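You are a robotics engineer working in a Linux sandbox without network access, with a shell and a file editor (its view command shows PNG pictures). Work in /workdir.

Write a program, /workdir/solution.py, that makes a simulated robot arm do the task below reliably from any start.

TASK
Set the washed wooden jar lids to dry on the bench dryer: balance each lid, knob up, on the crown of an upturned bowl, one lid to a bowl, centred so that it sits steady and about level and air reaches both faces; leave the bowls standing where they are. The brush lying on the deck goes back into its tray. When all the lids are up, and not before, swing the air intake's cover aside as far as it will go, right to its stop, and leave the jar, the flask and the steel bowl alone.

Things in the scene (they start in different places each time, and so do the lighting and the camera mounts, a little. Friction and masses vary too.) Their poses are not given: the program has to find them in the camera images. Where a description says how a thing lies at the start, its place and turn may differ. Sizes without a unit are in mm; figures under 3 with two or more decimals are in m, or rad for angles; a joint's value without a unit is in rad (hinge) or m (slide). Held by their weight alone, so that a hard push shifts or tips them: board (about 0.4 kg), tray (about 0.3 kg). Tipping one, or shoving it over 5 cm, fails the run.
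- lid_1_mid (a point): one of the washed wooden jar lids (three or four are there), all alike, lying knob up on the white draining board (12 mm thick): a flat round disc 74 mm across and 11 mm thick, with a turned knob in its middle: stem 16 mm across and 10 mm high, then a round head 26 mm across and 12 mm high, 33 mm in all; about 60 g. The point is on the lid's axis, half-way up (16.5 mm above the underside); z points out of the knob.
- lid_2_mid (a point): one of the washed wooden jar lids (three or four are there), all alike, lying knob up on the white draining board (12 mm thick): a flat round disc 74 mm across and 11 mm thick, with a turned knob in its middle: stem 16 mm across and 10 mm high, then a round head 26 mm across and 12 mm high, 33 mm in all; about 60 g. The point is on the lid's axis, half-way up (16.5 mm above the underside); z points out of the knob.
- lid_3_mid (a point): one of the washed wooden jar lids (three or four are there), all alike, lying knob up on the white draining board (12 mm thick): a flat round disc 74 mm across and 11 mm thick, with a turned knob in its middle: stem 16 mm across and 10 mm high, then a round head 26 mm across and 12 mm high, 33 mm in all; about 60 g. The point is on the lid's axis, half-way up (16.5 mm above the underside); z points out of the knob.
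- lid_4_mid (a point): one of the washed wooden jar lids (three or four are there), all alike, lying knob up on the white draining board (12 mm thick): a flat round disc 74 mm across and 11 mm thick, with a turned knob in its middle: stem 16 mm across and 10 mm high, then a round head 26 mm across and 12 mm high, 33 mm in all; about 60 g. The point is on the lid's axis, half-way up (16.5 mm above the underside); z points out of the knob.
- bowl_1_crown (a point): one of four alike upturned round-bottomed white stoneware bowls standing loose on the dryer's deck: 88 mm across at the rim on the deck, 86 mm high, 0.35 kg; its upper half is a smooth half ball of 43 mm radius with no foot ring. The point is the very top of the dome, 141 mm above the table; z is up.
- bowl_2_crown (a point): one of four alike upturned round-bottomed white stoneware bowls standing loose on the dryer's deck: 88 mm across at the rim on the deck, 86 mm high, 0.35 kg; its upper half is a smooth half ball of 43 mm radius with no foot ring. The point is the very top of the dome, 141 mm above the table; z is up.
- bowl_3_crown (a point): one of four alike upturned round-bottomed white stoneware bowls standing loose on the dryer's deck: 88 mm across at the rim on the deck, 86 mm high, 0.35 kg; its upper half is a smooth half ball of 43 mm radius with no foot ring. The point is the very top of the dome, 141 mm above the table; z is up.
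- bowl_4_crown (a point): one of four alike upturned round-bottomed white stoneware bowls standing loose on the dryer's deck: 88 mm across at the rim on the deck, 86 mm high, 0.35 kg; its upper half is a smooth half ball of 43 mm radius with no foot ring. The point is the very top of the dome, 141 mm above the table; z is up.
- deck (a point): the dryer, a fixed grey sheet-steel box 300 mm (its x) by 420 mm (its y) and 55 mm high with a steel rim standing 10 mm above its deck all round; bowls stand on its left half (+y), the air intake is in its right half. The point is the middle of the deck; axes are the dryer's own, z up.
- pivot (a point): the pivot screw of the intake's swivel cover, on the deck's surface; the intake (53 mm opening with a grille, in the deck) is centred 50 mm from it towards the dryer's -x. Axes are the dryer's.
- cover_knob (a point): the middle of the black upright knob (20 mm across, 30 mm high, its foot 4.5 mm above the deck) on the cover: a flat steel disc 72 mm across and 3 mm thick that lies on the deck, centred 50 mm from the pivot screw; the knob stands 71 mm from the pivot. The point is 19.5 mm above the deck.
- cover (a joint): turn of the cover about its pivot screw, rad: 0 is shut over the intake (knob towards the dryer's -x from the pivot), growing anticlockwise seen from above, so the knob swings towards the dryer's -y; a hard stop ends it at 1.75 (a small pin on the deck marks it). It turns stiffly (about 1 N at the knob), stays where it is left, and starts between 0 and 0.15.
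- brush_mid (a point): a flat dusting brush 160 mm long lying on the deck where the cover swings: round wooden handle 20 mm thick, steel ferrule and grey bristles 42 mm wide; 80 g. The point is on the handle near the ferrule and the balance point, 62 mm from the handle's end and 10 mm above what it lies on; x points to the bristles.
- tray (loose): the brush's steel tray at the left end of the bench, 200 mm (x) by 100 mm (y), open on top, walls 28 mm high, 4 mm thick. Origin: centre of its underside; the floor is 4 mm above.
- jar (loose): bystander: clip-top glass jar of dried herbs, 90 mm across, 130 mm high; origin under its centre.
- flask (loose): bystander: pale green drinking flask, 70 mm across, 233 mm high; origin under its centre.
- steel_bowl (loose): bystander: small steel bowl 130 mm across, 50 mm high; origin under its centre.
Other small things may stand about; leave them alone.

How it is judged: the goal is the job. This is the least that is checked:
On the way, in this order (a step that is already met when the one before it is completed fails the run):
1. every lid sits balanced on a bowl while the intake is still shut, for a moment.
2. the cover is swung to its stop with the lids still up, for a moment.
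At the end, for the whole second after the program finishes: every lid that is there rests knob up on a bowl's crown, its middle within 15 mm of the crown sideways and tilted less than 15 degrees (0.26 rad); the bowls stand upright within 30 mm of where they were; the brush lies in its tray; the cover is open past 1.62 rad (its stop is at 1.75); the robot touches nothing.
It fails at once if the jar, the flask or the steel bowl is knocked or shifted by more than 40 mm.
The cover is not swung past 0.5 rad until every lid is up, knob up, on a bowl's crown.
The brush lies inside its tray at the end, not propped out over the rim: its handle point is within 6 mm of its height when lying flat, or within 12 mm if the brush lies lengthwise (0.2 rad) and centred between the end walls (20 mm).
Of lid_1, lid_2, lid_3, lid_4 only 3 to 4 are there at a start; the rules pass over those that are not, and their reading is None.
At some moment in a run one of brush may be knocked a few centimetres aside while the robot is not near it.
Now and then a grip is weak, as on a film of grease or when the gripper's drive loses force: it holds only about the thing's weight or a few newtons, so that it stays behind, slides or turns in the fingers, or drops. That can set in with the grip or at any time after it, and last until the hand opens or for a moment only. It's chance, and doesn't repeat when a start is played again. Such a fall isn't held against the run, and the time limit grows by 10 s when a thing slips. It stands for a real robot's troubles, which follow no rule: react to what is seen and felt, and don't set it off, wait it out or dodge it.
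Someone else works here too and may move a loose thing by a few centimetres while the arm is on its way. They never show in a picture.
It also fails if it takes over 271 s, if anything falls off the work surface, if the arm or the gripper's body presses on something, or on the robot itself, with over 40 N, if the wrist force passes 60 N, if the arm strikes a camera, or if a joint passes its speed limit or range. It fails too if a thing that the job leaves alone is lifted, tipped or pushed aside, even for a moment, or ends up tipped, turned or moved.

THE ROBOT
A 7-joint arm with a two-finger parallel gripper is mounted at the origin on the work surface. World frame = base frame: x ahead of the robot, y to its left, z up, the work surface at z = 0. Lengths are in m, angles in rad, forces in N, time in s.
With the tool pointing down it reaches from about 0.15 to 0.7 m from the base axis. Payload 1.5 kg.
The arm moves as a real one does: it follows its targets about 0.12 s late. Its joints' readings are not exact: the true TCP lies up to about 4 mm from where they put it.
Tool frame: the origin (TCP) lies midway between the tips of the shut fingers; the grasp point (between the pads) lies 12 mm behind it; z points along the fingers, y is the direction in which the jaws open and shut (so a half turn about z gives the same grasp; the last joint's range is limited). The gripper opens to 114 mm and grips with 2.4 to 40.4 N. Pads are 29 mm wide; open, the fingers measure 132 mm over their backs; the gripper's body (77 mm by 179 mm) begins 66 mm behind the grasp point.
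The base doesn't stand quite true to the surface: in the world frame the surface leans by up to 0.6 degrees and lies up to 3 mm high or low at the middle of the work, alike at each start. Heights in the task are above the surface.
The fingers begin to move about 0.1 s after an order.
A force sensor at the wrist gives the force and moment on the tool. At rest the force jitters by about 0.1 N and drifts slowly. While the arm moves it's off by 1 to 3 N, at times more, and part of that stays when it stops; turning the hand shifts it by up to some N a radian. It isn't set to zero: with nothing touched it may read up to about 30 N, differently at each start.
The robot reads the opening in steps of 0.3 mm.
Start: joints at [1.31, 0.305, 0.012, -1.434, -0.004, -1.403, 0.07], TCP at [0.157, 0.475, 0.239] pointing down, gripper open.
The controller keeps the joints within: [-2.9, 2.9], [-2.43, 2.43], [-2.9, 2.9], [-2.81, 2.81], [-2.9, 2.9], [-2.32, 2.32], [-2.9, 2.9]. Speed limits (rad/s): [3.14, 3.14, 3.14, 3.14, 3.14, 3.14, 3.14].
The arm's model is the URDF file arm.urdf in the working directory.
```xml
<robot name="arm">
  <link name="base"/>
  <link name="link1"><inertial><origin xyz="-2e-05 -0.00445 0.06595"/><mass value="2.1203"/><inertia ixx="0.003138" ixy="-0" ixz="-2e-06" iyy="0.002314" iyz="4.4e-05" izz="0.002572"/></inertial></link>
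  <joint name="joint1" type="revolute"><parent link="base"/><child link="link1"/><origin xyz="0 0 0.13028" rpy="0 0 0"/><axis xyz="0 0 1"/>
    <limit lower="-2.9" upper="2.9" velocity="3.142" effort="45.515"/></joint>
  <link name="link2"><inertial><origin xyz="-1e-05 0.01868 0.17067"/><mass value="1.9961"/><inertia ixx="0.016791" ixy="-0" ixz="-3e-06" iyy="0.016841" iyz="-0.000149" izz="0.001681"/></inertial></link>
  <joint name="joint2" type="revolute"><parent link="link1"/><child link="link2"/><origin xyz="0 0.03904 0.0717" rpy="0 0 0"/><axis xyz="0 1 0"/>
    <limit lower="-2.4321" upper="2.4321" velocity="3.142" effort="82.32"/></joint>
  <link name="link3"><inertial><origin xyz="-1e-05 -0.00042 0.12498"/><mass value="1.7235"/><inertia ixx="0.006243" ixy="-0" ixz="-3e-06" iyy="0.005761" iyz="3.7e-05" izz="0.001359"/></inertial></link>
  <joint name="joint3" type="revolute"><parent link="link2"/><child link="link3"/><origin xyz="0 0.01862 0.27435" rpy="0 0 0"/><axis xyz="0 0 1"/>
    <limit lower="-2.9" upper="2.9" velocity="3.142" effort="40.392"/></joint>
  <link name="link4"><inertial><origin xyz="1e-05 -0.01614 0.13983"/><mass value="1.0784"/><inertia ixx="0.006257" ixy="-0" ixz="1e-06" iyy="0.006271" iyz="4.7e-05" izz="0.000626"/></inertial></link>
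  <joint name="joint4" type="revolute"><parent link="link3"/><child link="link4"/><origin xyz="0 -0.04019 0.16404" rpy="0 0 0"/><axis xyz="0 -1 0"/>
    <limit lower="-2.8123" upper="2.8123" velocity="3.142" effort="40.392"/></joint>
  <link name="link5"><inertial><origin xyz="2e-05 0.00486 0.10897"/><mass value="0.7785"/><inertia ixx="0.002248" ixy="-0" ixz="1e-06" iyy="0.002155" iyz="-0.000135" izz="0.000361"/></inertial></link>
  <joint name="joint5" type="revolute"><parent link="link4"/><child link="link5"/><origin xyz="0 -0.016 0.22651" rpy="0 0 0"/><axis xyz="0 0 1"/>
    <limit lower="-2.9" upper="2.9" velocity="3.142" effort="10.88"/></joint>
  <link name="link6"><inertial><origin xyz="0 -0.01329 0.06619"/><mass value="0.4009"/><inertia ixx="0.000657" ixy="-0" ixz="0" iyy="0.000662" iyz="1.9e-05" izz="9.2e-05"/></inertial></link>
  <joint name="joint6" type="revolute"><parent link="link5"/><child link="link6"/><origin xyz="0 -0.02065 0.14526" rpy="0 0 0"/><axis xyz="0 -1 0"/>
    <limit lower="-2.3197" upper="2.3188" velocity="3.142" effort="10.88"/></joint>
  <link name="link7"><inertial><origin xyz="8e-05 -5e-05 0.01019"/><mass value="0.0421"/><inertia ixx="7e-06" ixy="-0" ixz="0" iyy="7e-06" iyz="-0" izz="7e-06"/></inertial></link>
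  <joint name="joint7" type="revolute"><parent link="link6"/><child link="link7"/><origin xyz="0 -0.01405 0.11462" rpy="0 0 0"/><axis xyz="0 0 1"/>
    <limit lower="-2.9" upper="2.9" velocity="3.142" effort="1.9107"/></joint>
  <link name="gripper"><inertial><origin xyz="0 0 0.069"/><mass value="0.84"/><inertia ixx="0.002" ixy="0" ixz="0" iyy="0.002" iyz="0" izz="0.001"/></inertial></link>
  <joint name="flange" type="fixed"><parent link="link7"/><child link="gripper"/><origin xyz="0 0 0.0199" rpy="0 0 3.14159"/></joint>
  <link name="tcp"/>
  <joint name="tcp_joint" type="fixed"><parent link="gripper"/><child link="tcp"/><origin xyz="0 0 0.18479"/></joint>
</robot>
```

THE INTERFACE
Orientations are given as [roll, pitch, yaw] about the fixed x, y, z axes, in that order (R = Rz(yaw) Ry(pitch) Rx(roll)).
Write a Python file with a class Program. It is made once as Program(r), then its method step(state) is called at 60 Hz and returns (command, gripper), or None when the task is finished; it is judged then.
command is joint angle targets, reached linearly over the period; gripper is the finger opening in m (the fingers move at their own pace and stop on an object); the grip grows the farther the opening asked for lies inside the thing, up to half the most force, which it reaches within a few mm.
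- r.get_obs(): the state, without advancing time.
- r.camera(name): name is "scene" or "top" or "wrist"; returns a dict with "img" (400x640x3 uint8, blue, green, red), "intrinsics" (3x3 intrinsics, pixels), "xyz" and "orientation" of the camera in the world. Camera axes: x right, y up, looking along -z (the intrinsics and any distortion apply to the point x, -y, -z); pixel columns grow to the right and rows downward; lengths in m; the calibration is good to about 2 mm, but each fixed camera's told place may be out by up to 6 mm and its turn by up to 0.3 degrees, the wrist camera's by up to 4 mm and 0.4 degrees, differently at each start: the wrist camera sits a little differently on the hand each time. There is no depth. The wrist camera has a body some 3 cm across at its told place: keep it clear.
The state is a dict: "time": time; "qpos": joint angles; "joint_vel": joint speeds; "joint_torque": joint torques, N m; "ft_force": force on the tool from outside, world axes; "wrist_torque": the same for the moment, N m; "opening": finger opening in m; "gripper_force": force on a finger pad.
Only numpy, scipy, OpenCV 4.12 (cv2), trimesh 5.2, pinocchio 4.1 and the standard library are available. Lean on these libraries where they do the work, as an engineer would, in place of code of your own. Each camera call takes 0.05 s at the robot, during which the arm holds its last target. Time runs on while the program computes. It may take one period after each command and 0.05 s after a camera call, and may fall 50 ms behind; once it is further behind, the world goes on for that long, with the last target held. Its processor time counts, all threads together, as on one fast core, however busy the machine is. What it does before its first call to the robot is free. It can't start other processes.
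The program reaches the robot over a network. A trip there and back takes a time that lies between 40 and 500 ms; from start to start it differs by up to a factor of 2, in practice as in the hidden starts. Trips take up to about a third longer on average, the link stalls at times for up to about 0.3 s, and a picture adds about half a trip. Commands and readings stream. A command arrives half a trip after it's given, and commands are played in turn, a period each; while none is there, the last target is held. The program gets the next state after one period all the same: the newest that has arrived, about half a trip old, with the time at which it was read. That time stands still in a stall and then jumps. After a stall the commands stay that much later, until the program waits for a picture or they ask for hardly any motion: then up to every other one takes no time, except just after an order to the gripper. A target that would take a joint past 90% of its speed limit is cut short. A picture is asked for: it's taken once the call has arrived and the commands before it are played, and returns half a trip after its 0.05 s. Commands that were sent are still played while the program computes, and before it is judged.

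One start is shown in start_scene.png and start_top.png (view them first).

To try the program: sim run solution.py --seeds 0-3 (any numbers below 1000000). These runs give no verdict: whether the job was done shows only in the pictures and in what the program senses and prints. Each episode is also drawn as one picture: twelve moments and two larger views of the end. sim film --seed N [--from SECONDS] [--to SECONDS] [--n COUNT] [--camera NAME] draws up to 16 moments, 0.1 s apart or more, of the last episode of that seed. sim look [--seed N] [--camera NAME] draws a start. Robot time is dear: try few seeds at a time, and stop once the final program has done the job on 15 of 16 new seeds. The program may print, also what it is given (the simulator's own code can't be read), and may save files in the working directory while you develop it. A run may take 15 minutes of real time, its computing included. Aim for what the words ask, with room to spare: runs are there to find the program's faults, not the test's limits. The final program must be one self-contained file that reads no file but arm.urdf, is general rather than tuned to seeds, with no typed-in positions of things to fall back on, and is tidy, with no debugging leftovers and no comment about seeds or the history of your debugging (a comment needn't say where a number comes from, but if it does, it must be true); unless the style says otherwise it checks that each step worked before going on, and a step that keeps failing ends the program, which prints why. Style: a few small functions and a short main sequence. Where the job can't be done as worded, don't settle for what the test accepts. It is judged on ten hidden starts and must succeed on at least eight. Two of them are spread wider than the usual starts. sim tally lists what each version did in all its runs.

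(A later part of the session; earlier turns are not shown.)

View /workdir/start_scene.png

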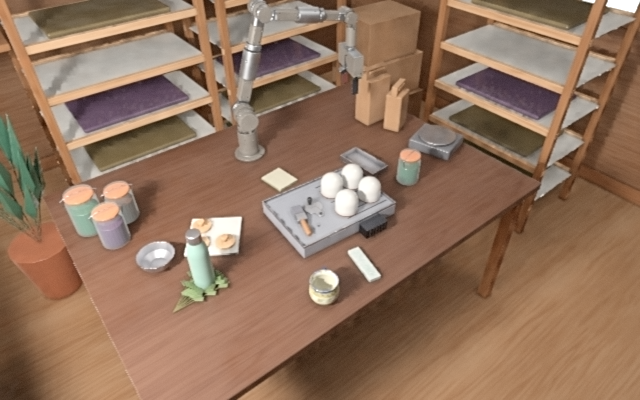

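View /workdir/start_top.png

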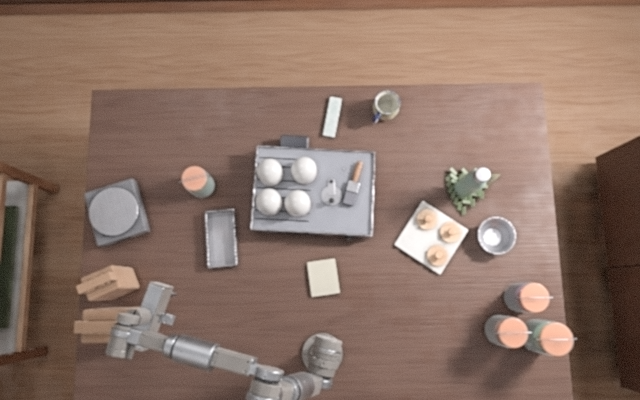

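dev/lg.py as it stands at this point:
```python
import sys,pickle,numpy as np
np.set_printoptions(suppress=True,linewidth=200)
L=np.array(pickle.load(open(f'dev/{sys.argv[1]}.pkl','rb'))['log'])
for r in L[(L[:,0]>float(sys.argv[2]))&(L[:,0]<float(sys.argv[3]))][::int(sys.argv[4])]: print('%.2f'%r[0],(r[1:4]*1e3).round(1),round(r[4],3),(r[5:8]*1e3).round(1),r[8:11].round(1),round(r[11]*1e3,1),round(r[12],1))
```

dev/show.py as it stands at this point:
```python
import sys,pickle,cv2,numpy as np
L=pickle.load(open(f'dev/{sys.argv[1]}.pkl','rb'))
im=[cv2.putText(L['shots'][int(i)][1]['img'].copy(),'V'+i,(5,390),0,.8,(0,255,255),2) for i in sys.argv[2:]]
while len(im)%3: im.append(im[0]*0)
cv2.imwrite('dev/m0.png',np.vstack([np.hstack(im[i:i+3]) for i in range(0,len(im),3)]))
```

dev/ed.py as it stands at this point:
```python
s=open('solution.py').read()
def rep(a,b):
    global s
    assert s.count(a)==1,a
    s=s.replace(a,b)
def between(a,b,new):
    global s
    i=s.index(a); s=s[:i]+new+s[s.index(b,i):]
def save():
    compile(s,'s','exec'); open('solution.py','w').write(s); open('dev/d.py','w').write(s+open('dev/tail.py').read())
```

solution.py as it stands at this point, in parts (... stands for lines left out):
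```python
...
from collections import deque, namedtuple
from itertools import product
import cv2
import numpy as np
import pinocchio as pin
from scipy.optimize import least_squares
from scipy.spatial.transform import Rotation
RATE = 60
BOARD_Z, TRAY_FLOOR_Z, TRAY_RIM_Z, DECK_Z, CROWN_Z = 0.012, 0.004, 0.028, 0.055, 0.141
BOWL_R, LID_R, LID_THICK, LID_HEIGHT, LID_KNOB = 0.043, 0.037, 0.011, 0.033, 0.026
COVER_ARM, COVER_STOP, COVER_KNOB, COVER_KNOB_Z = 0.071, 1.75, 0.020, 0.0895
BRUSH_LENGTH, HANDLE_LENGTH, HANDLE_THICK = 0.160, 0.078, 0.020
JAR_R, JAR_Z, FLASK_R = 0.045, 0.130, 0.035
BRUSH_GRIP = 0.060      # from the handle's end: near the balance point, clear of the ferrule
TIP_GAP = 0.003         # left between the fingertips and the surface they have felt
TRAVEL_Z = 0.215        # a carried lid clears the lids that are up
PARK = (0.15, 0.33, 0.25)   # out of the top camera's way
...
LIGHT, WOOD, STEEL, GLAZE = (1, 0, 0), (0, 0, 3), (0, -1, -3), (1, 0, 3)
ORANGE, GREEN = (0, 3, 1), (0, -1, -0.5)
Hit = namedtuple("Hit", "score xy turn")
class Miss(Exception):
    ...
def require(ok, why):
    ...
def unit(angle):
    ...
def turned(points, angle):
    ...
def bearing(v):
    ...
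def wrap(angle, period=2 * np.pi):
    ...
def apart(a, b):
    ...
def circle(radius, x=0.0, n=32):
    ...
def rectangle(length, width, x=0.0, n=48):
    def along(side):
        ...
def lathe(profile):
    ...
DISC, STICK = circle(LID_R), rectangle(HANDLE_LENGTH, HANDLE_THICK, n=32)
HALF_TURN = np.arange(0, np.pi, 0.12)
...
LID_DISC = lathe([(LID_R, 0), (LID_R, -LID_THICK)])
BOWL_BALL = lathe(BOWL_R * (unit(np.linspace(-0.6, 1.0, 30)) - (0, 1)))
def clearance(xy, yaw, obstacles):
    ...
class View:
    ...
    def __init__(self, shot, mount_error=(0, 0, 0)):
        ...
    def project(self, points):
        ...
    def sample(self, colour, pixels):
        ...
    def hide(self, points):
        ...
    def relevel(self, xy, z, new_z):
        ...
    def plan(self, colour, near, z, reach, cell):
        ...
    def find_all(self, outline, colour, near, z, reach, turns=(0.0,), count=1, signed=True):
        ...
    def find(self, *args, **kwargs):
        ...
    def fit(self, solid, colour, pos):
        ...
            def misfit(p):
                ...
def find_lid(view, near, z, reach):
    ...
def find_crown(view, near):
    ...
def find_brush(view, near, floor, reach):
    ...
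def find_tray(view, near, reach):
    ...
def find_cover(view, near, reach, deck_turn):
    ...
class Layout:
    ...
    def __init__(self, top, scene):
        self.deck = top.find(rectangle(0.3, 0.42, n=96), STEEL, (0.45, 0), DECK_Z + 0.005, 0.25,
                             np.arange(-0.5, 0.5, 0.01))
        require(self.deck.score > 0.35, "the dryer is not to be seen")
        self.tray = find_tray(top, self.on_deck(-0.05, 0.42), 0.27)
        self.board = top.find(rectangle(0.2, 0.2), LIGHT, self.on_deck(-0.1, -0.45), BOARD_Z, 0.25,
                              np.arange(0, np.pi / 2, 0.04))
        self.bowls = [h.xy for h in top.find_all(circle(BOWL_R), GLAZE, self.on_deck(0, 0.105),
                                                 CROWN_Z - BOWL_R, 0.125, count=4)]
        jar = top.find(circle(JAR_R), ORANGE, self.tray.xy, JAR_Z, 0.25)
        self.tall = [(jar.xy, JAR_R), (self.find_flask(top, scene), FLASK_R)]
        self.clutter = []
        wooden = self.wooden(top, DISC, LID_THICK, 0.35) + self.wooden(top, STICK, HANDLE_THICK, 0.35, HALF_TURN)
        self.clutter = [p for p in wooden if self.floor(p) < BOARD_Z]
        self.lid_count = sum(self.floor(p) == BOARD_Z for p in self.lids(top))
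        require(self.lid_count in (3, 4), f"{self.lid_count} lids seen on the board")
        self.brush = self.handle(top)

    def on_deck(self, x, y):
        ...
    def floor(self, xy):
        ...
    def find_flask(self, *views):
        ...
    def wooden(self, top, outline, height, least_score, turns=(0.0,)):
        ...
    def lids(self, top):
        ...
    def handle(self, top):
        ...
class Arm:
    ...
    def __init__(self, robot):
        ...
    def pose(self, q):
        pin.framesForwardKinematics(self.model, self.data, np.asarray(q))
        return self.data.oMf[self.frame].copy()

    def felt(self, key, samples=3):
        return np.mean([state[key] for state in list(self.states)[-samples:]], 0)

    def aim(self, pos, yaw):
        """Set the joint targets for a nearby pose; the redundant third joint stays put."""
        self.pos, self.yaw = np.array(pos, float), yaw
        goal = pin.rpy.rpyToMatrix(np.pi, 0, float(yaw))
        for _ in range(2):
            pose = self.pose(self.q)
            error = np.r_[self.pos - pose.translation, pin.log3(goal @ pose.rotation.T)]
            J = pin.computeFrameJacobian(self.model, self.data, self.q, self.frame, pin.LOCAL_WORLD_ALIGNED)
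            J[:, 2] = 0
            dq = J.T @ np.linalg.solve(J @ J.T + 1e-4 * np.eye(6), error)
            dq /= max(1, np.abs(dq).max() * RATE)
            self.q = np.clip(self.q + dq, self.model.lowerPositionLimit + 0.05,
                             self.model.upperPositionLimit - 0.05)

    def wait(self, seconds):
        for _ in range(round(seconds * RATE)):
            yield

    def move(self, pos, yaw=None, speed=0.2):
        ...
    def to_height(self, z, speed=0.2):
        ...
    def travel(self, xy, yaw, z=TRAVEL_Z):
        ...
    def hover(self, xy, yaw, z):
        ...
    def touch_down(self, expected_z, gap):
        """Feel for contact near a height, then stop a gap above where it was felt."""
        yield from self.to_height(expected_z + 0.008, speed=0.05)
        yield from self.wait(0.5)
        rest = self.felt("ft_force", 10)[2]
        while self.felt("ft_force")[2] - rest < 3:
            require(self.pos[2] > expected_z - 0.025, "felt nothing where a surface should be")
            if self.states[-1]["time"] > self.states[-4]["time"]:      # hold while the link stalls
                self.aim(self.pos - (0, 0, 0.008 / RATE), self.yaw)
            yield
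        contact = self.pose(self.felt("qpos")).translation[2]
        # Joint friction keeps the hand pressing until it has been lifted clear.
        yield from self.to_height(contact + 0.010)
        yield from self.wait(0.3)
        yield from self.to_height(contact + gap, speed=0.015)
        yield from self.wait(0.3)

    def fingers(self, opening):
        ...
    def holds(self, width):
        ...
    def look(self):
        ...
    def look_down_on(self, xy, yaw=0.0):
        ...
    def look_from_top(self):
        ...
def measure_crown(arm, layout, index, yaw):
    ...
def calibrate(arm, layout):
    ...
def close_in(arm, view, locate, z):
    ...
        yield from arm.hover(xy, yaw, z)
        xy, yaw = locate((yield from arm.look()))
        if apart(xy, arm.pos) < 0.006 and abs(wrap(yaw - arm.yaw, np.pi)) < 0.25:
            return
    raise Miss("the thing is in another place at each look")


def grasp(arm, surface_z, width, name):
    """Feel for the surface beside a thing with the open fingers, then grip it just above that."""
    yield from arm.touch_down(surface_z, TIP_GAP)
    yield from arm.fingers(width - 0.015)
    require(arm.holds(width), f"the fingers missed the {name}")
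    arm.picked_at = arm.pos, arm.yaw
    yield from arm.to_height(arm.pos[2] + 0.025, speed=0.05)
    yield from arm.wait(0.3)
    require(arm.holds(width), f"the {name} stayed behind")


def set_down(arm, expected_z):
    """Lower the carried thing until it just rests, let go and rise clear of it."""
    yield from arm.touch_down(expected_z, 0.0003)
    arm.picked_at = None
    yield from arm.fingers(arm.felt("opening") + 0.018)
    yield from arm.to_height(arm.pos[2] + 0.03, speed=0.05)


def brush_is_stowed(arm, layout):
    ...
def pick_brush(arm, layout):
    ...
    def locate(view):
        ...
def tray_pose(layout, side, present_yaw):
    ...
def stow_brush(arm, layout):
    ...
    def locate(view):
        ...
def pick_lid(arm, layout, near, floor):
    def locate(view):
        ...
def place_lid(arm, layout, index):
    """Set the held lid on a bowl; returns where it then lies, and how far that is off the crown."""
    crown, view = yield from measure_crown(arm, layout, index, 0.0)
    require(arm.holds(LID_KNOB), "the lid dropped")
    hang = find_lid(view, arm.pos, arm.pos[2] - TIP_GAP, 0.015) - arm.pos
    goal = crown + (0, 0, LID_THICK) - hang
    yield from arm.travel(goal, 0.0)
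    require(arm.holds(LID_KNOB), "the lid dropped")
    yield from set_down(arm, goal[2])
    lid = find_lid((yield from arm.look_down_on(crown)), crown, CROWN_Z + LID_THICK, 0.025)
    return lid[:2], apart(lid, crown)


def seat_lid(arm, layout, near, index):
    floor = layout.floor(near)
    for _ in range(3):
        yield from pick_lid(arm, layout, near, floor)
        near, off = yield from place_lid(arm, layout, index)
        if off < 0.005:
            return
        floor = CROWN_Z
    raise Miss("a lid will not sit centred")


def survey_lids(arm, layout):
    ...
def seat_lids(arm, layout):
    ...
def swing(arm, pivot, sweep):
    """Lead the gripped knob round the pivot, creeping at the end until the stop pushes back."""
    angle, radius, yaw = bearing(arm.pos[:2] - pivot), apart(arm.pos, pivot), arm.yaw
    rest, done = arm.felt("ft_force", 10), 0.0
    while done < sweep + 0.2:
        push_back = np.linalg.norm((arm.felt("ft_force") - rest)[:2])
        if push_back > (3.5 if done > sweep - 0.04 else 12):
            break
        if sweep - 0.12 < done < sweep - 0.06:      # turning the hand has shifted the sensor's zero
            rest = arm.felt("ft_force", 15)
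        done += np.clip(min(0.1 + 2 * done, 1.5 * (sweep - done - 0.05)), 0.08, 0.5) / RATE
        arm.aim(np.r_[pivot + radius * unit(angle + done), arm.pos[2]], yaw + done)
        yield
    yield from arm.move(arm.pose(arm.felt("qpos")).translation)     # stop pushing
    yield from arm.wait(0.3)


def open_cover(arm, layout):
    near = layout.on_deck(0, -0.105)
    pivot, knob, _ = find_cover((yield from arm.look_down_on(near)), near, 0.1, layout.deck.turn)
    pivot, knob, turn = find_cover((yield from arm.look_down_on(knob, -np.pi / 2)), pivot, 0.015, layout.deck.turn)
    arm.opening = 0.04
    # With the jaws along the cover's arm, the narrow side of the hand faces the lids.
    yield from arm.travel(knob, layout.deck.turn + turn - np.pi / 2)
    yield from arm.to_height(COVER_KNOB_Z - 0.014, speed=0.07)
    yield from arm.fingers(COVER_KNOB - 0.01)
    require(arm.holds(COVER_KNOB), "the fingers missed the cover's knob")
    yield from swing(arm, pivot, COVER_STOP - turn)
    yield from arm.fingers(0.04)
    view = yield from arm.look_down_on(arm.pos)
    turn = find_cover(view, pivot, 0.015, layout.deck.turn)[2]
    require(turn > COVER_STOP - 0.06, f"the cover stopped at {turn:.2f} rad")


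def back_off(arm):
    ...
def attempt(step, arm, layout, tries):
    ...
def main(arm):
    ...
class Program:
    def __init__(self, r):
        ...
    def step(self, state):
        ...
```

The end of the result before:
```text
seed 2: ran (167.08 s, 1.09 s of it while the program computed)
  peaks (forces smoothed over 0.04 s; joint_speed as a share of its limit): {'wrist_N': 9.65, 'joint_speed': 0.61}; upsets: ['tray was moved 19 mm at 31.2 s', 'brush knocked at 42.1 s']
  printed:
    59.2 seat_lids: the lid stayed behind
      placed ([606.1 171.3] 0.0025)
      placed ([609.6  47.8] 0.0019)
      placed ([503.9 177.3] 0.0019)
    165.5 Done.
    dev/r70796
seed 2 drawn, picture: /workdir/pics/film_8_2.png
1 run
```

```bash
cd /workdir; tail -n +16 dev/r70796.txt | grep -v -E "find_lid|find_crown|> "| cut -c1-150;  python3 dev/lg.py r70796 55 60 10; python3 dev/lg.py r70796 156 162 12; python3 dev/show.py r70796 8 9 12 13 15 16
```

View /workdir/dev/m0.png

```text
22.1 < touch_down None [ 486.1 -120.7   55.7] -0.0702
28.4 find_tray V7 (0.7483 [547.1 353.8] -0.0700)
28.4 tray_pose ([527.2 355.2] -0.0700)
32.1 find_tray V8 (0.4302 [564.4 346.7] -0.0600)
32.1 tray_pose ([544.4 347.9] -0.0600)
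35.3 find_tray V9 (0.4068 [562.7 346.7] -0.0700)
35.3 tray_pose ([542.8 348.1] -0.0700)
40.0 < touch_down None [544.4 347.9   7. ] -0.0600
43.2 find_tray V10 (0.7450 [565.7 344.7] -0.0700)
43.2 find_brush V10 (0.7860 [557.7 328.8] 0.0286)
45.1 lids V11 ([ 405.3 -439.8] [ 323.8 -383.5] [ 388.5 -307.6])
45.1 < survey_lids (([ 405.3 -439.8] [ 323.8 -383.5] [ 388.5 -307.6]) (2 1 3 0)) [150. 330. 250.] 0.0000
49.9 fit V12 ([ 403.1 -440.4   15.5] 0.9778)
52.2 fit V13 ([ 402.1 -440.    14. ] 0.9457)
57.6 < touch_down None [ 403.1 -440.4   22.2] 0.0000
59.2 PRINT seat_lids: the lid stayed behind
65.6 lids V14 ([ 402.5 -439.8] [ 323.8 -386.4] [ 388.5 -307.6])
65.6 < survey_lids (([ 402.5 -439.8] [ 323.8 -386.4] [ 388.5 -307.6]) (2 1 3 0)) [150. 330. 250.] 0.0000
70.3 fit V15 ([ 401.2 -439.6   15.9] 0.9889)
72.7 fit V16 ([ 400.1 -439.2   13.9] 0.9022)
78.1 < touch_down None [ 401.2 -439.6   22.2] 0.0000
84.4 fit V17 ([603.9 172.4 139.9] 0.8043)
84.4 fit V17 ([533.6 184.9 208.9] 0.6413)
90.1 < touch_down None [604.9 172.1 151.2] 0.0000
92.9 fit V18 ([606.1 171.3 147.5] 0.9111)
92.9 < place_lid ([606.1 171.3] 0.0025) [530.9 184.4 215. ] 0.0000
96.8 fit V19 ([ 320.7 -386.6   15. ] 1.0000)
99.1 fit V20 ([ 319.9 -386.3   14.1] 0.9457)
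104.5 < touch_down None [ 320.7 -386.6   22.1] 0.0000
110.0 fit V21 ([607.8  48.3 137.8] 0.9130)
110.0 fit V21 ([536.   60.7 207.7] 0.6848)
115.5 < touch_down None [609.1  48.2 153.9] 0.0000
118.3 fit V22 ([609.6  47.8 146.8] 1.0000)
118.3 < place_lid ([609.6  47.8] 0.0019) [534.8  60.3 215. ] 0.0000
121.1 fit V23 ([ 384.7 -308.2   16.3] 1.0000)
123.5 fit V24 ([ 383.6 -307.9   14.7] 0.9891)
128.8 < touch_down None [ 384.7 -308.2   22.7] 0.0000
134.3 fit V25 ([502.  177.7 139.4] 0.8478)
134.3 fit V25 ([433.6 187.2 209.7] 0.5870)
139.7 < touch_down None [503.2 177.8 154. ] 0.0000
142.4 fit V26 ([503.9 177.3 149.5] 0.9444)
142.4 < place_lid ([503.9 177.3] 0.0019) [429.  189.7 215. ] 0.0000
144.1 lids V27 ([633.9  53.3] [524.1 190.6] [631.2 182.3])
144.1 < survey_lids (() (0)) [150. 330. 250.] 0.0000
147.4 find_cover V28 ([567.1 -43.7] [498.6 -45. ] 0.0891)
150.1 find_cover V29 ([567.1 -44.6] [497.8 -45.1] 0.0770)
159.8 < swing None [ 573.1 -114.4   75.6] 0.1349
162.4 find_cover V30 ([569.9 -41.9] [ 575.7 -111.1] 1.7251)
165.5 find_tray V31 (0.7465 [565.7 344.7] -0.0700)
165.5 find_brush V31 (0.7844 [557.7 327.1] 0.0000)
165.5 PRINT Done.
55.01 [ 403.1 -440.4   27.3] 0.0 [ 403.2 -440.2   29. ] [ -1.3  -2.8 -10.4] 48.1 0.0
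55.17 [ 403.1 -440.4   25.9] 0.0 [ 403.2 -440.3   27.7] [ -1.1  -2.8 -10.4] 48.1 0.0
55.35 [ 403.1 -440.4   24.6] 0.0 [ 403.2 -440.3   26.3] [ -1.3  -2.6 -10.3] 48.1 0.0
55.50 [ 403.1 -440.4   23.3] 0.0 [ 403.2 -440.3   25.1] [ -1.   -2.6 -10.6] 48.1 0.0
55.68 [ 403.1 -440.4   21.9] 0.0 [ 403.2 -440.3   23.6] [ -1.1  -2.5 -10.7] 48.1 0.0
55.85 [ 403.1 -440.4   20.6] 0.0 [ 403.2 -440.2   22.3] [ -0.8  -2.4 -10.1] 48.1 0.0
56.01 [ 403.1 -440.4   19.3] 0.0 [ 403.2 -440.3   21. ] [ -1.2  -2.7 -10.5] 48.1 0.0
56.17 [ 403.1 -440.4   17.9] 0.0 [ 403.2 -440.3   19.7] [ -1.2  -2.7 -10.6] 48.1 0.0
56.34 [ 403.1 -440.4   16.6] 0.0 [ 403.2 -440.3   19.2] [-0.8 -2.8 -7.5] 48.1 1.5
56.51 [ 403.1 -440.4   27.4] 0.0 [ 403.2 -440.3   19.2] [-1.2 -1.9 -3.3] 48.1 3.7
56.68 [ 403.1 -440.4   29.2] 0.0 [ 402.4 -439.5   19.5] [ -0.5  -3.6 -11.3] 48.1 0.0
56.84 [ 403.1 -440.4   29.2] 0.0 [ 401.4 -438.7   23.6] [ -0.4  -2.6 -10.8] 48.1 0.0
57.01 [ 403.1 -440.4   28.1] 0.0 [ 402.5 -439.5   26.7] [ -1.   -2.7 -10.6] 48.1 0.0
57.17 [ 403.1 -440.4   23.7] 0.0 [ 403.1 -440.    27.9] [ -1.   -2.6 -10.8] 48.1 0.0
57.34 [ 403.1 -440.4   22.2] 0.0 [ 404.1 -441.    27.9] [ -0.8  -2.8 -10.6] 48.1 0.0
57.51 [ 403.1 -440.4   22.2] 0.0 [ 405.3 -442.2   26.8] [ -1.   -2.3 -10.2] 48.1 0.0
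57.67 [ 403.1 -440.4   22.2] 0.0 [ 404.2 -441.1   24.4] [ -1.   -3.  -10.5] 48.1 0.0
57.84 [ 403.1 -440.4   22.2] 0.0 [ 403.5 -440.7   23. ] [ -1.   -2.3 -10.4] 47.8 0.0
58.01 [ 403.1 -440.4   22.2] 0.0 [ 403.3 -440.5   22.4] [ -1.5  -2.7 -10.6] 33.0 0.0
58.17 [ 403.1 -440.4   22.2] 0.0 [ 403.2 -440.4   22.3] [ -1.   -2.6 -10.3] 25.2 20.2
58.34 [ 403.1 -440.4   22.2] 0.0 [ 403.2 -440.4   22.3] [ -1.2  -2.9 -10.4] 25.8 1.5
58.51 [ 403.1 -440.4   22.8] 0.0 [ 403.2 -440.4   22.3] [ -1.2  -2.7 -10.4] 25.8 1.4
58.67 [ 403.1 -440.4   33.9] 0.0 [ 403.2 -440.4   22.2] [ -1.2  -2.7 -10.5] 25.8 1.4
58.84 [ 403.1 -440.4   46.3] 0.0 [ 400.1 -437.3   23.8] [ -1.2  -2.  -12. ] 25.8 1.4
59.01 [ 403.1 -440.4   47.2] 0.0 [ 401.3 -438.5   39.5] [ -0.7  -2.6 -10.9] 25.5 1.2
59.17 [ 403.1 -440.4   47.2] 0.0 [ 403.6 -440.8   46. ] [ -1.1  -2.7 -10.8] 11.6 0.0
59.35 [ 403.1 -440.4   47.2] 0.0 [ 402.9 -440.2   46.6] [ -1.   -2.7 -10.5] 11.0 0.0
59.51 [ 403.1 -440.4   47.2] 0.0 [ 403.  -440.3   47. ] [ -1.2  -2.8 -10.7] 15.4 0.0
59.67 [ 403.1 -440.4   47.2] 0.0 [ 403.1 -440.4   47.1] [ -1.1  -2.9 -10.6] 32.1 0.0
59.84 [ 403.1 -440.4   47.2] 0.0 [ 403.1 -440.4   47.2] [ -1.   -2.8 -10.6] 35.9 0.0
156.02 [ 531.5 -104.1   75.5] -0.54 [ 526.  -100.1   75.4] [-0.9 -1.9 -6.5] 19.3 20.2
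156.22 [ 537.6 -107.3   75.5] -0.44 [ 531.8 -104.1   75.4] [-1.3 -2.3 -7.1] 19.3 20.2
156.42 [ 544.1 -110.    75.5] -0.34 [ 538.  -107.4   75.4] [-0.7 -2.3 -6.8] 19.3 20.2
156.62 [ 550.6 -111.9   75.5] -0.241 [ 544.5 -110.1   75.4] [-1.  -2.5 -6.7] 19.3 20.2
156.82 [ 555.9 -113.    75.5] -0.162 [ 551.1 -112.1   75.5] [-0.3 -2.3 -6.8] 19.3 20.2
157.02 [ 559.9 -113.6   75.5] -0.104 [ 556.7 -113.3   75.5] [-0.5 -2.4 -6.8] 19.3 20.2
157.22 [ 562.9 -113.8   75.5] -0.061 [ 560.8 -113.9   75.5] [ 0.3 -2.3 -7.4] 19.3 20.2
157.42 [ 565.1 -113.9   75.5] -0.03 [ 563.7 -114.2   75.5] [ 1.4 -2.5 -8.2] 19.3 20.2
157.62 [ 566.7 -113.9   75.5] -0.006 [ 565.8 -114.3   75.5] [ 2.6 -2.1 -8.3] 19.3 20.2
157.82 [ 567.9 -113.9   75.5] 0.011 [ 567.4 -114.4   75.6] [ 2.8 -2.3 -8.7] 19.3 20.2
158.01 [ 569.  -113.9   75.5] 0.027 [ 568.5 -114.4   75.6] [ 3.4 -2.6 -9. ] 19.3 20.2
158.22 [ 570.1 -113.9   75.5] 0.043 [ 569.6 -114.4   75.6] [ 3.8 -3.  -9.3] 19.3 20.2
158.42 [ 571.2 -113.8   75.5] 0.059 [ 570.3 -114.4   75.6] [ 3.9 -3.1 -9.7] 19.3 20.2
158.62 [ 572.3 -113.7   75.5] 0.075 [ 571.1 -114.4   75.6] [ 3.8 -3.2 -9. ] 19.3 20.2
158.82 [ 573.4 -113.6   75.5] 0.091 [ 572.3 -114.3   75.6] [ 3.6 -3.5 -8.5] 19.3 20.2
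159.03 [ 574.5 -113.5   75.5] 0.107 [ 573.2 -114.3   75.6] [ 4.  -3.1 -8.9] 19.3 20.2
159.21 [ 575.6 -113.4   75.5] 0.123 [ 573.1 -114.3   75.6] [ 2.4 -3.1 -7.7] 19.3 20.2
159.42 [ 575.2 -113.7   75.5] 0.135 [ 573.  -114.4   75.5] [-0.1 -2.6 -5.2] 19.3 20.2
159.62 [ 573.1 -114.4   75.6] 0.135 [ 573.2 -114.4   75.5] [-1.5 -2.9 -4.3] 19.3 20.2
159.82 [ 573.1 -114.4   75.6] 0.135 [ 573.2 -114.4   75.4] [-0.8 -2.5 -1.1] 19.3 20.2
160.02 [ 573.1 -114.4   75.6] 0.135 [ 573.5 -114.4   75.1] [-0.2 -2.7 -7.4] 20.2 0.0
160.22 [ 573.1 -114.4   75.6] 0.135 [ 572.7 -112.4   72.8] [  0.4  -2.9 -10.1] 38.0 0.0
160.42 [ 573.1 -114.4   75.6] 0.135 [ 572.1 -113.1   73. ] [ -1.   -2.7 -10.7] 40.1 0.0
160.62 [ 573.1 -114.4   87.1] 0.135 [ 572.8 -114.3   74.6] [ -1.2  -2.8 -10.8] 40.1 0.0
160.82 [ 573.1 -114.4  139.8] 0.135 [ 568.8 -114.1   83. ] [ -1.1  -2.5 -11.6] 40.1 0.0
161.02 [ 573.1 -114.4  197.3] 0.135 [ 571.7 -114.6  131.2] [ -1.   -3.2 -11.2] 40.1 0.0
161.22 [ 573.1 -114.4  215. ] 0.135 [ 572.7 -114.9  190. ] [-0.3 -2.7 -9.5] 40.1 0.0
161.42 [ 559.7 -112.2  215. ] 0.11 [ 572.4 -114.9  213.2] [ -0.7  -2.4 -10.3] 40.1 0.0
161.62 [ 516.4 -105.1  215. ] 0.03 [ 562.5 -113.3  215.4] [  0.6  -2.8 -10.5] 40.1 0.0
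161.82 [ 500.1 -102.4  215. ] 0.0 [ 522.3 -106.9  216.7] [ -1.3  -2.1 -10.5] 40.1 0.0
```

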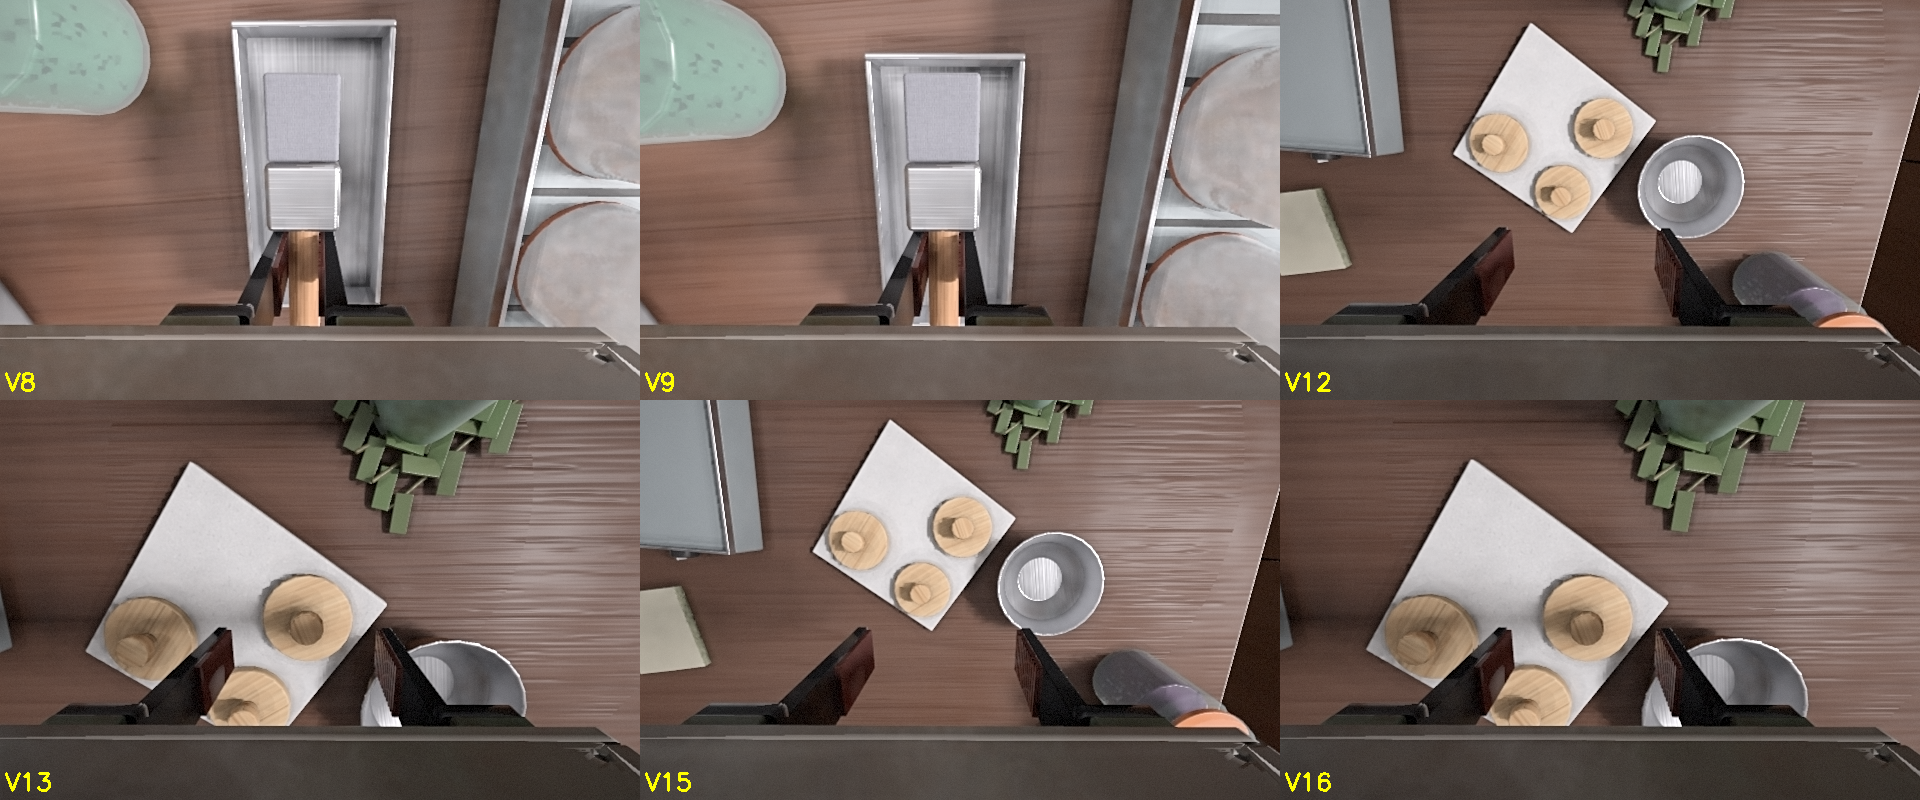

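```bash
cd /workdir; python3 dev/lg.py r70796 112.6 116.8 6;echo; python3 dev/lg.py r70796 87.6 89.3 6
```

```text
112.62 [609.1  48.2 161.7] 0.0 [609.1  48.3 163.4] [ -0.8  -2.8 -11.3] 25.2 20.2
112.72 [609.1  48.2 160.9] 0.0 [609.1  48.3 162.9] [ -1.2  -2.7 -11.4] 25.2 20.2
112.82 [609.1  48.2 160.1] 0.0 [609.1  48.3 162.1] [ -1.   -3.  -11.3] 25.2 20.2
112.92 [609.1  48.2 159.3] 0.0 [609.1  48.3 161.3] [ -0.9  -2.5 -11. ] 25.2 20.2
113.02 [609.1  48.2 158.5] 0.0 [609.1  48.3 160.5] [ -1.1  -2.5 -11.4] 25.2 20.2
113.12 [609.1  48.2 157.7] 0.0 [609.1  48.3 159.7] [ -1.4  -2.5 -11.2] 25.2 20.2
113.22 [609.1  48.2 156.9] 0.0 [609.1  48.3 158.9] [ -1.4  -2.6 -11.2] 25.2 20.2
113.32 [609.1  48.2 156.1] 0.0 [609.1  48.3 158.1] [ -1.2  -2.2 -11.2] 25.2 20.2
113.42 [609.1  48.2 155.3] 0.0 [609.1  48.3 157.3] [ -1.1  -2.5 -11.2] 25.2 20.2
113.52 [609.1  48.2 154.5] 0.0 [609.1  48.4 156.6] [ -0.9  -2.4 -11.5] 25.2 20.2
113.62 [609.1  48.2 153.7] 0.0 [609.1  48.3 155.8] [ -1.   -2.4 -11.3] 25.2 20.2
113.72 [609.1  48.2 152.9] 0.0 [609.1  48.2 154.9] [ -1.3  -2.3 -11.4] 25.2 20.2
113.83 [609.1  48.2 152.1] 0.0 [609.1  48.1 154.1] [ -0.9  -2.6 -11.3] 25.2 20.2
113.92 [609.1  48.2 151.3] 0.0 [609.1  48.2 153.7] [-1.2 -2.2 -9.9] 25.2 20.2
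114.02 [609.1  48.2 150.5] 0.0 [609.2  48.1 153.6] [-1.  -2.3 -8.1] 25.2 20.2
114.12 [609.1  48.2 155.3] 0.0 [609.2  48.1 153.5] [-1.1 -2.  -5.9] 25.2 20.2
114.22 [609.1  48.2 163.3] 0.0 [609.2  48.1 153.4] [-1.3 -1.8 -3.7] 25.2 20.2
114.32 [609.1  48.2 163.6] 0.0 [609.2  48.1 153.4] [-1.1 -2.1 -4.3] 25.2 20.2
114.42 [609.1  48.2 163.6] 0.0 [606.8  47.9 154.7] [ -0.8  -2.4 -12.3] 25.2 20.2
114.52 [609.1  48.2 163.6] 0.0 [606.4  47.6 157.3] [ -1.3  -2.7 -11.1] 25.2 20.2
114.61 [609.1  48.2 163.5] 0.0 [608.3  47.9 158.8] [ -1.4  -2.5 -11.2] 25.2 20.2
114.72 [609.1  48.2 162.4] 0.0 [608.1  47.9 159.8] [ -1.2  -2.6 -11.9] 25.2 20.2
114.82 [609.1  48.2 160.1] 0.0 [609.   48.1 161.1] [ -1.2  -2.7 -11.4] 25.2 20.2
114.92 [609.1  48.2 157.3] 0.0 [609.1  48.1 161.7] [ -1.   -2.5 -11.5] 25.2 20.2
115.02 [609.1  48.2 155. ] 0.0 [610.3  48.2 161.7] [ -1.   -2.8 -10.9] 25.2 20.2
115.11 [609.1  48.2 154. ] 0.0 [611.   48.4 160.2] [ -0.8  -2.4 -11.5] 25.2 20.2
115.22 [609.1  48.2 153.9] 0.0 [609.8  48.3 157.8] [ -1.1  -2.6 -11.4] 25.2 20.2
115.32 [609.1  48.2 153.9] 0.0 [609.6  48.2 156.7] [ -1.1  -2.6 -11.4] 25.2 20.2
115.42 [609.1  48.2 153.9] 0.0 [609.5  48.2 156.2] [ -1.1  -2.5 -11.4] 25.2 20.2
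115.51 [609.1  48.2 153.9] 0.0 [609.4  48.1 156.1] [ -1.1  -2.6 -11.6] 25.2 20.2
115.61 [609.1  48.2 153.9] 0.0 [609.3  48.1 156. ] [ -1.2  -2.9 -11.5] 25.2 20.2
115.61 [609.1  48.2 153.9] 0.0 [609.3  48.1 156. ] [ -1.2  -2.9 -11.5] 25.2 20.2
115.83 [609.1  48.2 153.9] 0.0 [609.5  48.1 155. ] [ -1.3  -3.  -10.6] 35.9 0.0
115.92 [609.1  48.2 153.9] 0.0 [609.6  48.1 154.6] [ -1.3  -2.6 -10.5] 42.2 0.0
116.02 [609.1  48.2 153.9] 0.0 [609.7  48.2 154.3] [ -1.1  -2.8 -10.8] 43.1 0.0
116.12 [609.1  48.2 153.9] 0.0 [609.6  48.2 154. ] [ -1.3  -2.8 -10.5] 43.4 0.0
116.22 [609.1  48.2 155. ] 0.0 [609.5  48.1 153.9] [ -1.2  -2.7 -10.5] 43.4 0.0
116.32 [609.1  48.2 160.6] 0.0 [609.5  48.1 153.9] [ -1.3  -2.7 -10.6] 43.4 0.0
116.42 [609.1  48.2 169.7] 0.0 [609.5  48.2 153.9] [ -1.4  -2.7 -10.7] 43.4 0.0
116.52 [609.1  48.2 178.4] 0.0 [607.9  47.9 153.9] [ -1.1  -2.6 -11.4] 43.4 0.0
116.62 [609.1  48.2 183.2] 0.0 [606.1  47.6 157.5] [ -1.7  -2.5 -11. ] 43.4 0.0
116.72 [609.1  48.2 183.9] 0.0 [608.1  47.9 165.8] [ -0.5  -2.8 -11. ] 43.4 0.0

87.61 [604.9 172.1 156.7] 0.0 [604.9 172.2 158.4] [ -1.1  -2.6 -11.1] 25.5 14.9
87.71 [604.9 172.1 155.9] 0.0 [604.9 172.2 157.6] [ -1.3  -2.8 -11.2] 25.5 14.9
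87.81 [604.9 172.1 155.1] 0.0 [604.9 172.2 156.8] [ -1.   -2.1 -11.3] 25.5 14.9
87.91 [604.9 172.1 154.3] 0.0 [604.9 172.2 156. ] [ -1.1  -2.4 -10.9] 25.5 14.9
88.01 [604.9 172.1 153.5] 0.0 [604.9 172.2 155.2] [ -1.   -2.7 -10.8] 25.5 14.9
88.11 [604.9 172.1 152.7] 0.0 [605.  172.1 154.4] [ -0.7  -2.7 -11.1] 25.5 14.9
88.21 [604.9 172.1 151.9] 0.0 [605.1 172.1 154.1] [-1.  -2.4 -9.4] 25.5 14.9
88.31 [604.9 172.1 151.1] 0.0 [605.4 172.1 153.7] [-0.8 -2.6 -9.2] 25.5 14.9
88.42 [604.9 172.1 150.3] 0.0 [605.4 172.1 152.8] [-0.6 -3.  -9.3] 25.5 14.9
88.51 [604.9 172.1 149.5] 0.0 [605.3 172.1 151.7] [-0.7 -2.9 -9.2] 25.5 14.9
88.61 [604.9 172.1 148.7] 0.0 [604.8 172.2 150.9] [-0.9 -2.5 -7.7] 25.5 16.0
88.71 [604.9 172.1 153.2] 0.0 [604.8 172.2 150.8] [-1.2 -2.1 -5.8] 25.5 15.2
88.81 [604.9 172.1 160.6] 0.0 [604.8 172.1 150.8] [-1.3 -2.1 -4.3] 25.5 15.1
88.91 [604.9 172.1 160.9] 0.0 [604.8 172.2 150.9] [-0.2 -2.4 -9.7] 25.5 13.8
89.01 [604.9 172.1 160.9] 0.0 [600.5 170.5 153.6] [ -2.8  -3.6 -10.5] 25.5 15.0
89.11 [604.9 172.1 160.9] 0.0 [604.5 171.8 155.5] [  0.3  -2.  -10.8] 25.5 15.0
89.21 [604.9 172.1 160.8] 0.0 [603.4 171.5 156.3] [ -1.4  -2.2 -11.5] 25.5 14.9
```

```bash
cd /workdir; PYTHONPATH=dev python3 - <<'E'
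from ed import *
rep('''        for _ in range(round(seconds * RATE)):
            yield
''','''        """Hold still, until the readings have moved on that far too."""
        until = self.states[-1]["time"] + seconds - 0.03
        for _ in range(round(seconds * RATE)):
            yield
        while self.states[-1]["time"] < until:
            yield

    def settle(self):
        """Wait for the hand to creep the last of the way to its target."""
        for _ in range(12):
            yield from self.wait(0.1)
            if np.linalg.norm(self.felt_pos() - self.pos) < 0.0007:
                return
''')
rep('''    def aim(self''','''    def felt_pos(self):
        return self.pose(self.felt("qpos")).translation

    def aim(self''')
rep('self.pose(self.felt("qpos")).translation[2]','self.felt_pos()[2]')
rep('arm.pose(arm.felt("qpos")).translation)','arm.felt_pos())')
rep('''        yield from self.wait(0.3)
        yield from self.to_height(contact + gap, speed=0.015)
        yield from self.wait(0.3)
''','''        yield from self.wait(0.15)
        yield from self.to_height(contact + gap, speed=0.025)
        yield from self.wait(0.2)
        yield from self.settle()
''')
rep("touch_down(expected_z, 0.0003)","touch_down(expected_z, 0.0)")
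rep('''    yield from arm.fingers(width - 0.015)
    require(arm.holds(width), f"the fingers missed the {name}")
''','''    yield from grip(arm, width, name)
''')
rep('''def grasp(''','''def grip(arm, width, name):
    """Close the fingers on a thing, taking a fresh hold if the grip feels weak."""
    wide = arm.opening
    for _ in range(3):
        yield from arm.fingers(width - 0.012)
        require(arm.holds(width), f"the fingers missed the {name}")
        if arm.felt("gripper_force") > 7:
            return
        yield from arm.fingers(wide)
    raise Miss(f"the grip on the {name} stays weak")


def grasp(''')
rep('''    yield from arm.fingers(COVER_KNOB - 0.01)
    require(arm.holds(COVER_KNOB), "the fingers missed the cover's knob")
''','''    yield from arm.settle()
    yield from grip(arm, COVER_KNOB, "cover's knob")
''')
between("    rest, done = arm.felt","        done += np.clip",'''    done, recent = 0.0, deque(maxlen=RATE)
    while done < sweep + 0.2:
        # The sensor's zero wanders as the hand turns, so only a quick change counts.
        recent.append(arm.felt("ft_force", 5)[:2])
        push_back = np.max((np.array(recent) - recent[-1]) @ unit(angle + done + np.pi / 2))
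        if push_back > (3.5 if done > sweep else 12):
            break
''')
rep("goal = crown + (0, 0, LID_THICK) - hang","goal = crown + np.r_[-layout.drift, LID_THICK] - hang")
rep('''    return lid[:2], apart(lid, crown)''','''    layout.drift += 0.5 * np.clip((lid - crown)[:2], -0.004, 0.004)
    return lid[:2], apart(lid, crown)''')
rep('''        self.brush = self.handle(top)
''','''        self.brush = self.handle(top)
        self.drift = np.zeros(2)    # how far lids tend to settle from where they are aimed
''')
rep("if off < 0.005:","if off < 0.0045:")
save()
E
sim run dev/d.py --seeds 3-8
```

```text
seed 3: ran (214.99 s, 1.45 s of it while the program computed)
  peaks (forces smoothed over 0.04 s; joint_speed as a share of its limit): {'wrist_N': 9.92, 'joint_speed': 0.61}; upsets: ['tray was moved 25 mm at 7.8 s', 'brush knocked at 53.6 s']
  printed:
    41.3 stow_brush: the thing is in another place at each look
      placed ([588.  171.7] 0.0031)
      placed ([596.5  41.2] 0.0013)
      placed ([467.4 169.5] 0.0005)
      placed ([463.5  59.1] 0.0013)
    213.4 Done.
    dev/r64732
seed 4: ran (172.92 s, 1.04 s of it while the program computed)
  peaks (forces smoothed over 0.04 s; joint_speed as a share of its limit): {'wrist_N': 8.47, 'joint_speed': 0.63}
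  printed:
      placed ([649.3 180.6] 0.0022)
      placed ([659.9  73.1] 0.0017)
      placed ([543.6 194. ] 0.0008)
      placed ([518.   76.7] 0.0007)
    171.3 Done.
    dev/r29769
seed 5: ran (146.37 s, 1.12 s of it while the program computed)
  peaks (forces smoothed over 0.04 s; joint_speed as a share of its limit): {'wrist_N': 8.48, 'joint_speed': 0.6}; upsets: ['brush knocked at 41.3 s']
  printed:
      placed ([638.  204.2] 0.0031)
      placed ([638.6  81.7] 0.0009)
      placed ([522.3 204.6] 0.0011)
    124.5 open_cover: the cover is not to be seen
    144.7 Done.
    dev/r60913
seed 6: ran (177.27 s, 1.14 s of it while the program computed)
  peaks (forces smoothed over 0.04 s; joint_speed as a share of its limit): {'wrist_N': 8.31, 'joint_speed': 0.6}; upsets: ['brush knocked at 7.2 s']
  printed:
    30.2 stow_brush: a place is out of reach
    64.1 stow_brush: a place is out of reach
    97.9 stow_brush: a place is out of reach
    131.8 stow_brush: a place is out of reach
    165.2 stow_brush: a place is out of reach
    175.7 Giving up: stow_brush failed 5 times
    dev/r33862
seed 7: ran (144.82 s, 1.01 s of it while the program computed)
  peaks (forces smoothed over 0.04 s; joint_speed as a share of its limit): {'wrist_N': 10.06, 'joint_speed': 0.61}; upsets: ['brush knocked at 11.5 s']
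  printed:
      placed ([621.4 206.1] 0.0034)
      placed ([635.7  80.4] 0.0010)
      placed ([519.8 213.3] 0.0003)
    143.2 Done.
    dev/r99296
seed 8: ran (145.75 s, 1.09 s of it while the program computed)
  peaks (forces smoothed over 0.04 s; joint_speed as a share of its limit): {'wrist_N': 10.53, 'joint_speed': 0.6}; upsets: ['tray was moved 16 mm at 31.4 s', 'brush knocked at 42.3 s']
  printed:
      placed ([585.4 214. ] 0.0029)
      placed ([608.   83.6] 0.0022)
      placed ([474.5 210.6] 0.0009)
    144.1 Done.
    dev/r08785
seed 3 drawn, picture: /workdir/pics/film_14_3.png
seed 4 drawn, picture: /workdir/pics/film_14_4.png
seed 5 drawn, picture: /workdir/pics/film_14_5.png
seed 6 drawn, picture: /workdir/pics/film_14_6.png
seed 7 drawn, picture: /workdir/pics/film_14_7.png
seed 8 drawn, picture: /workdir/pics/film_14_8.png
6 run
```

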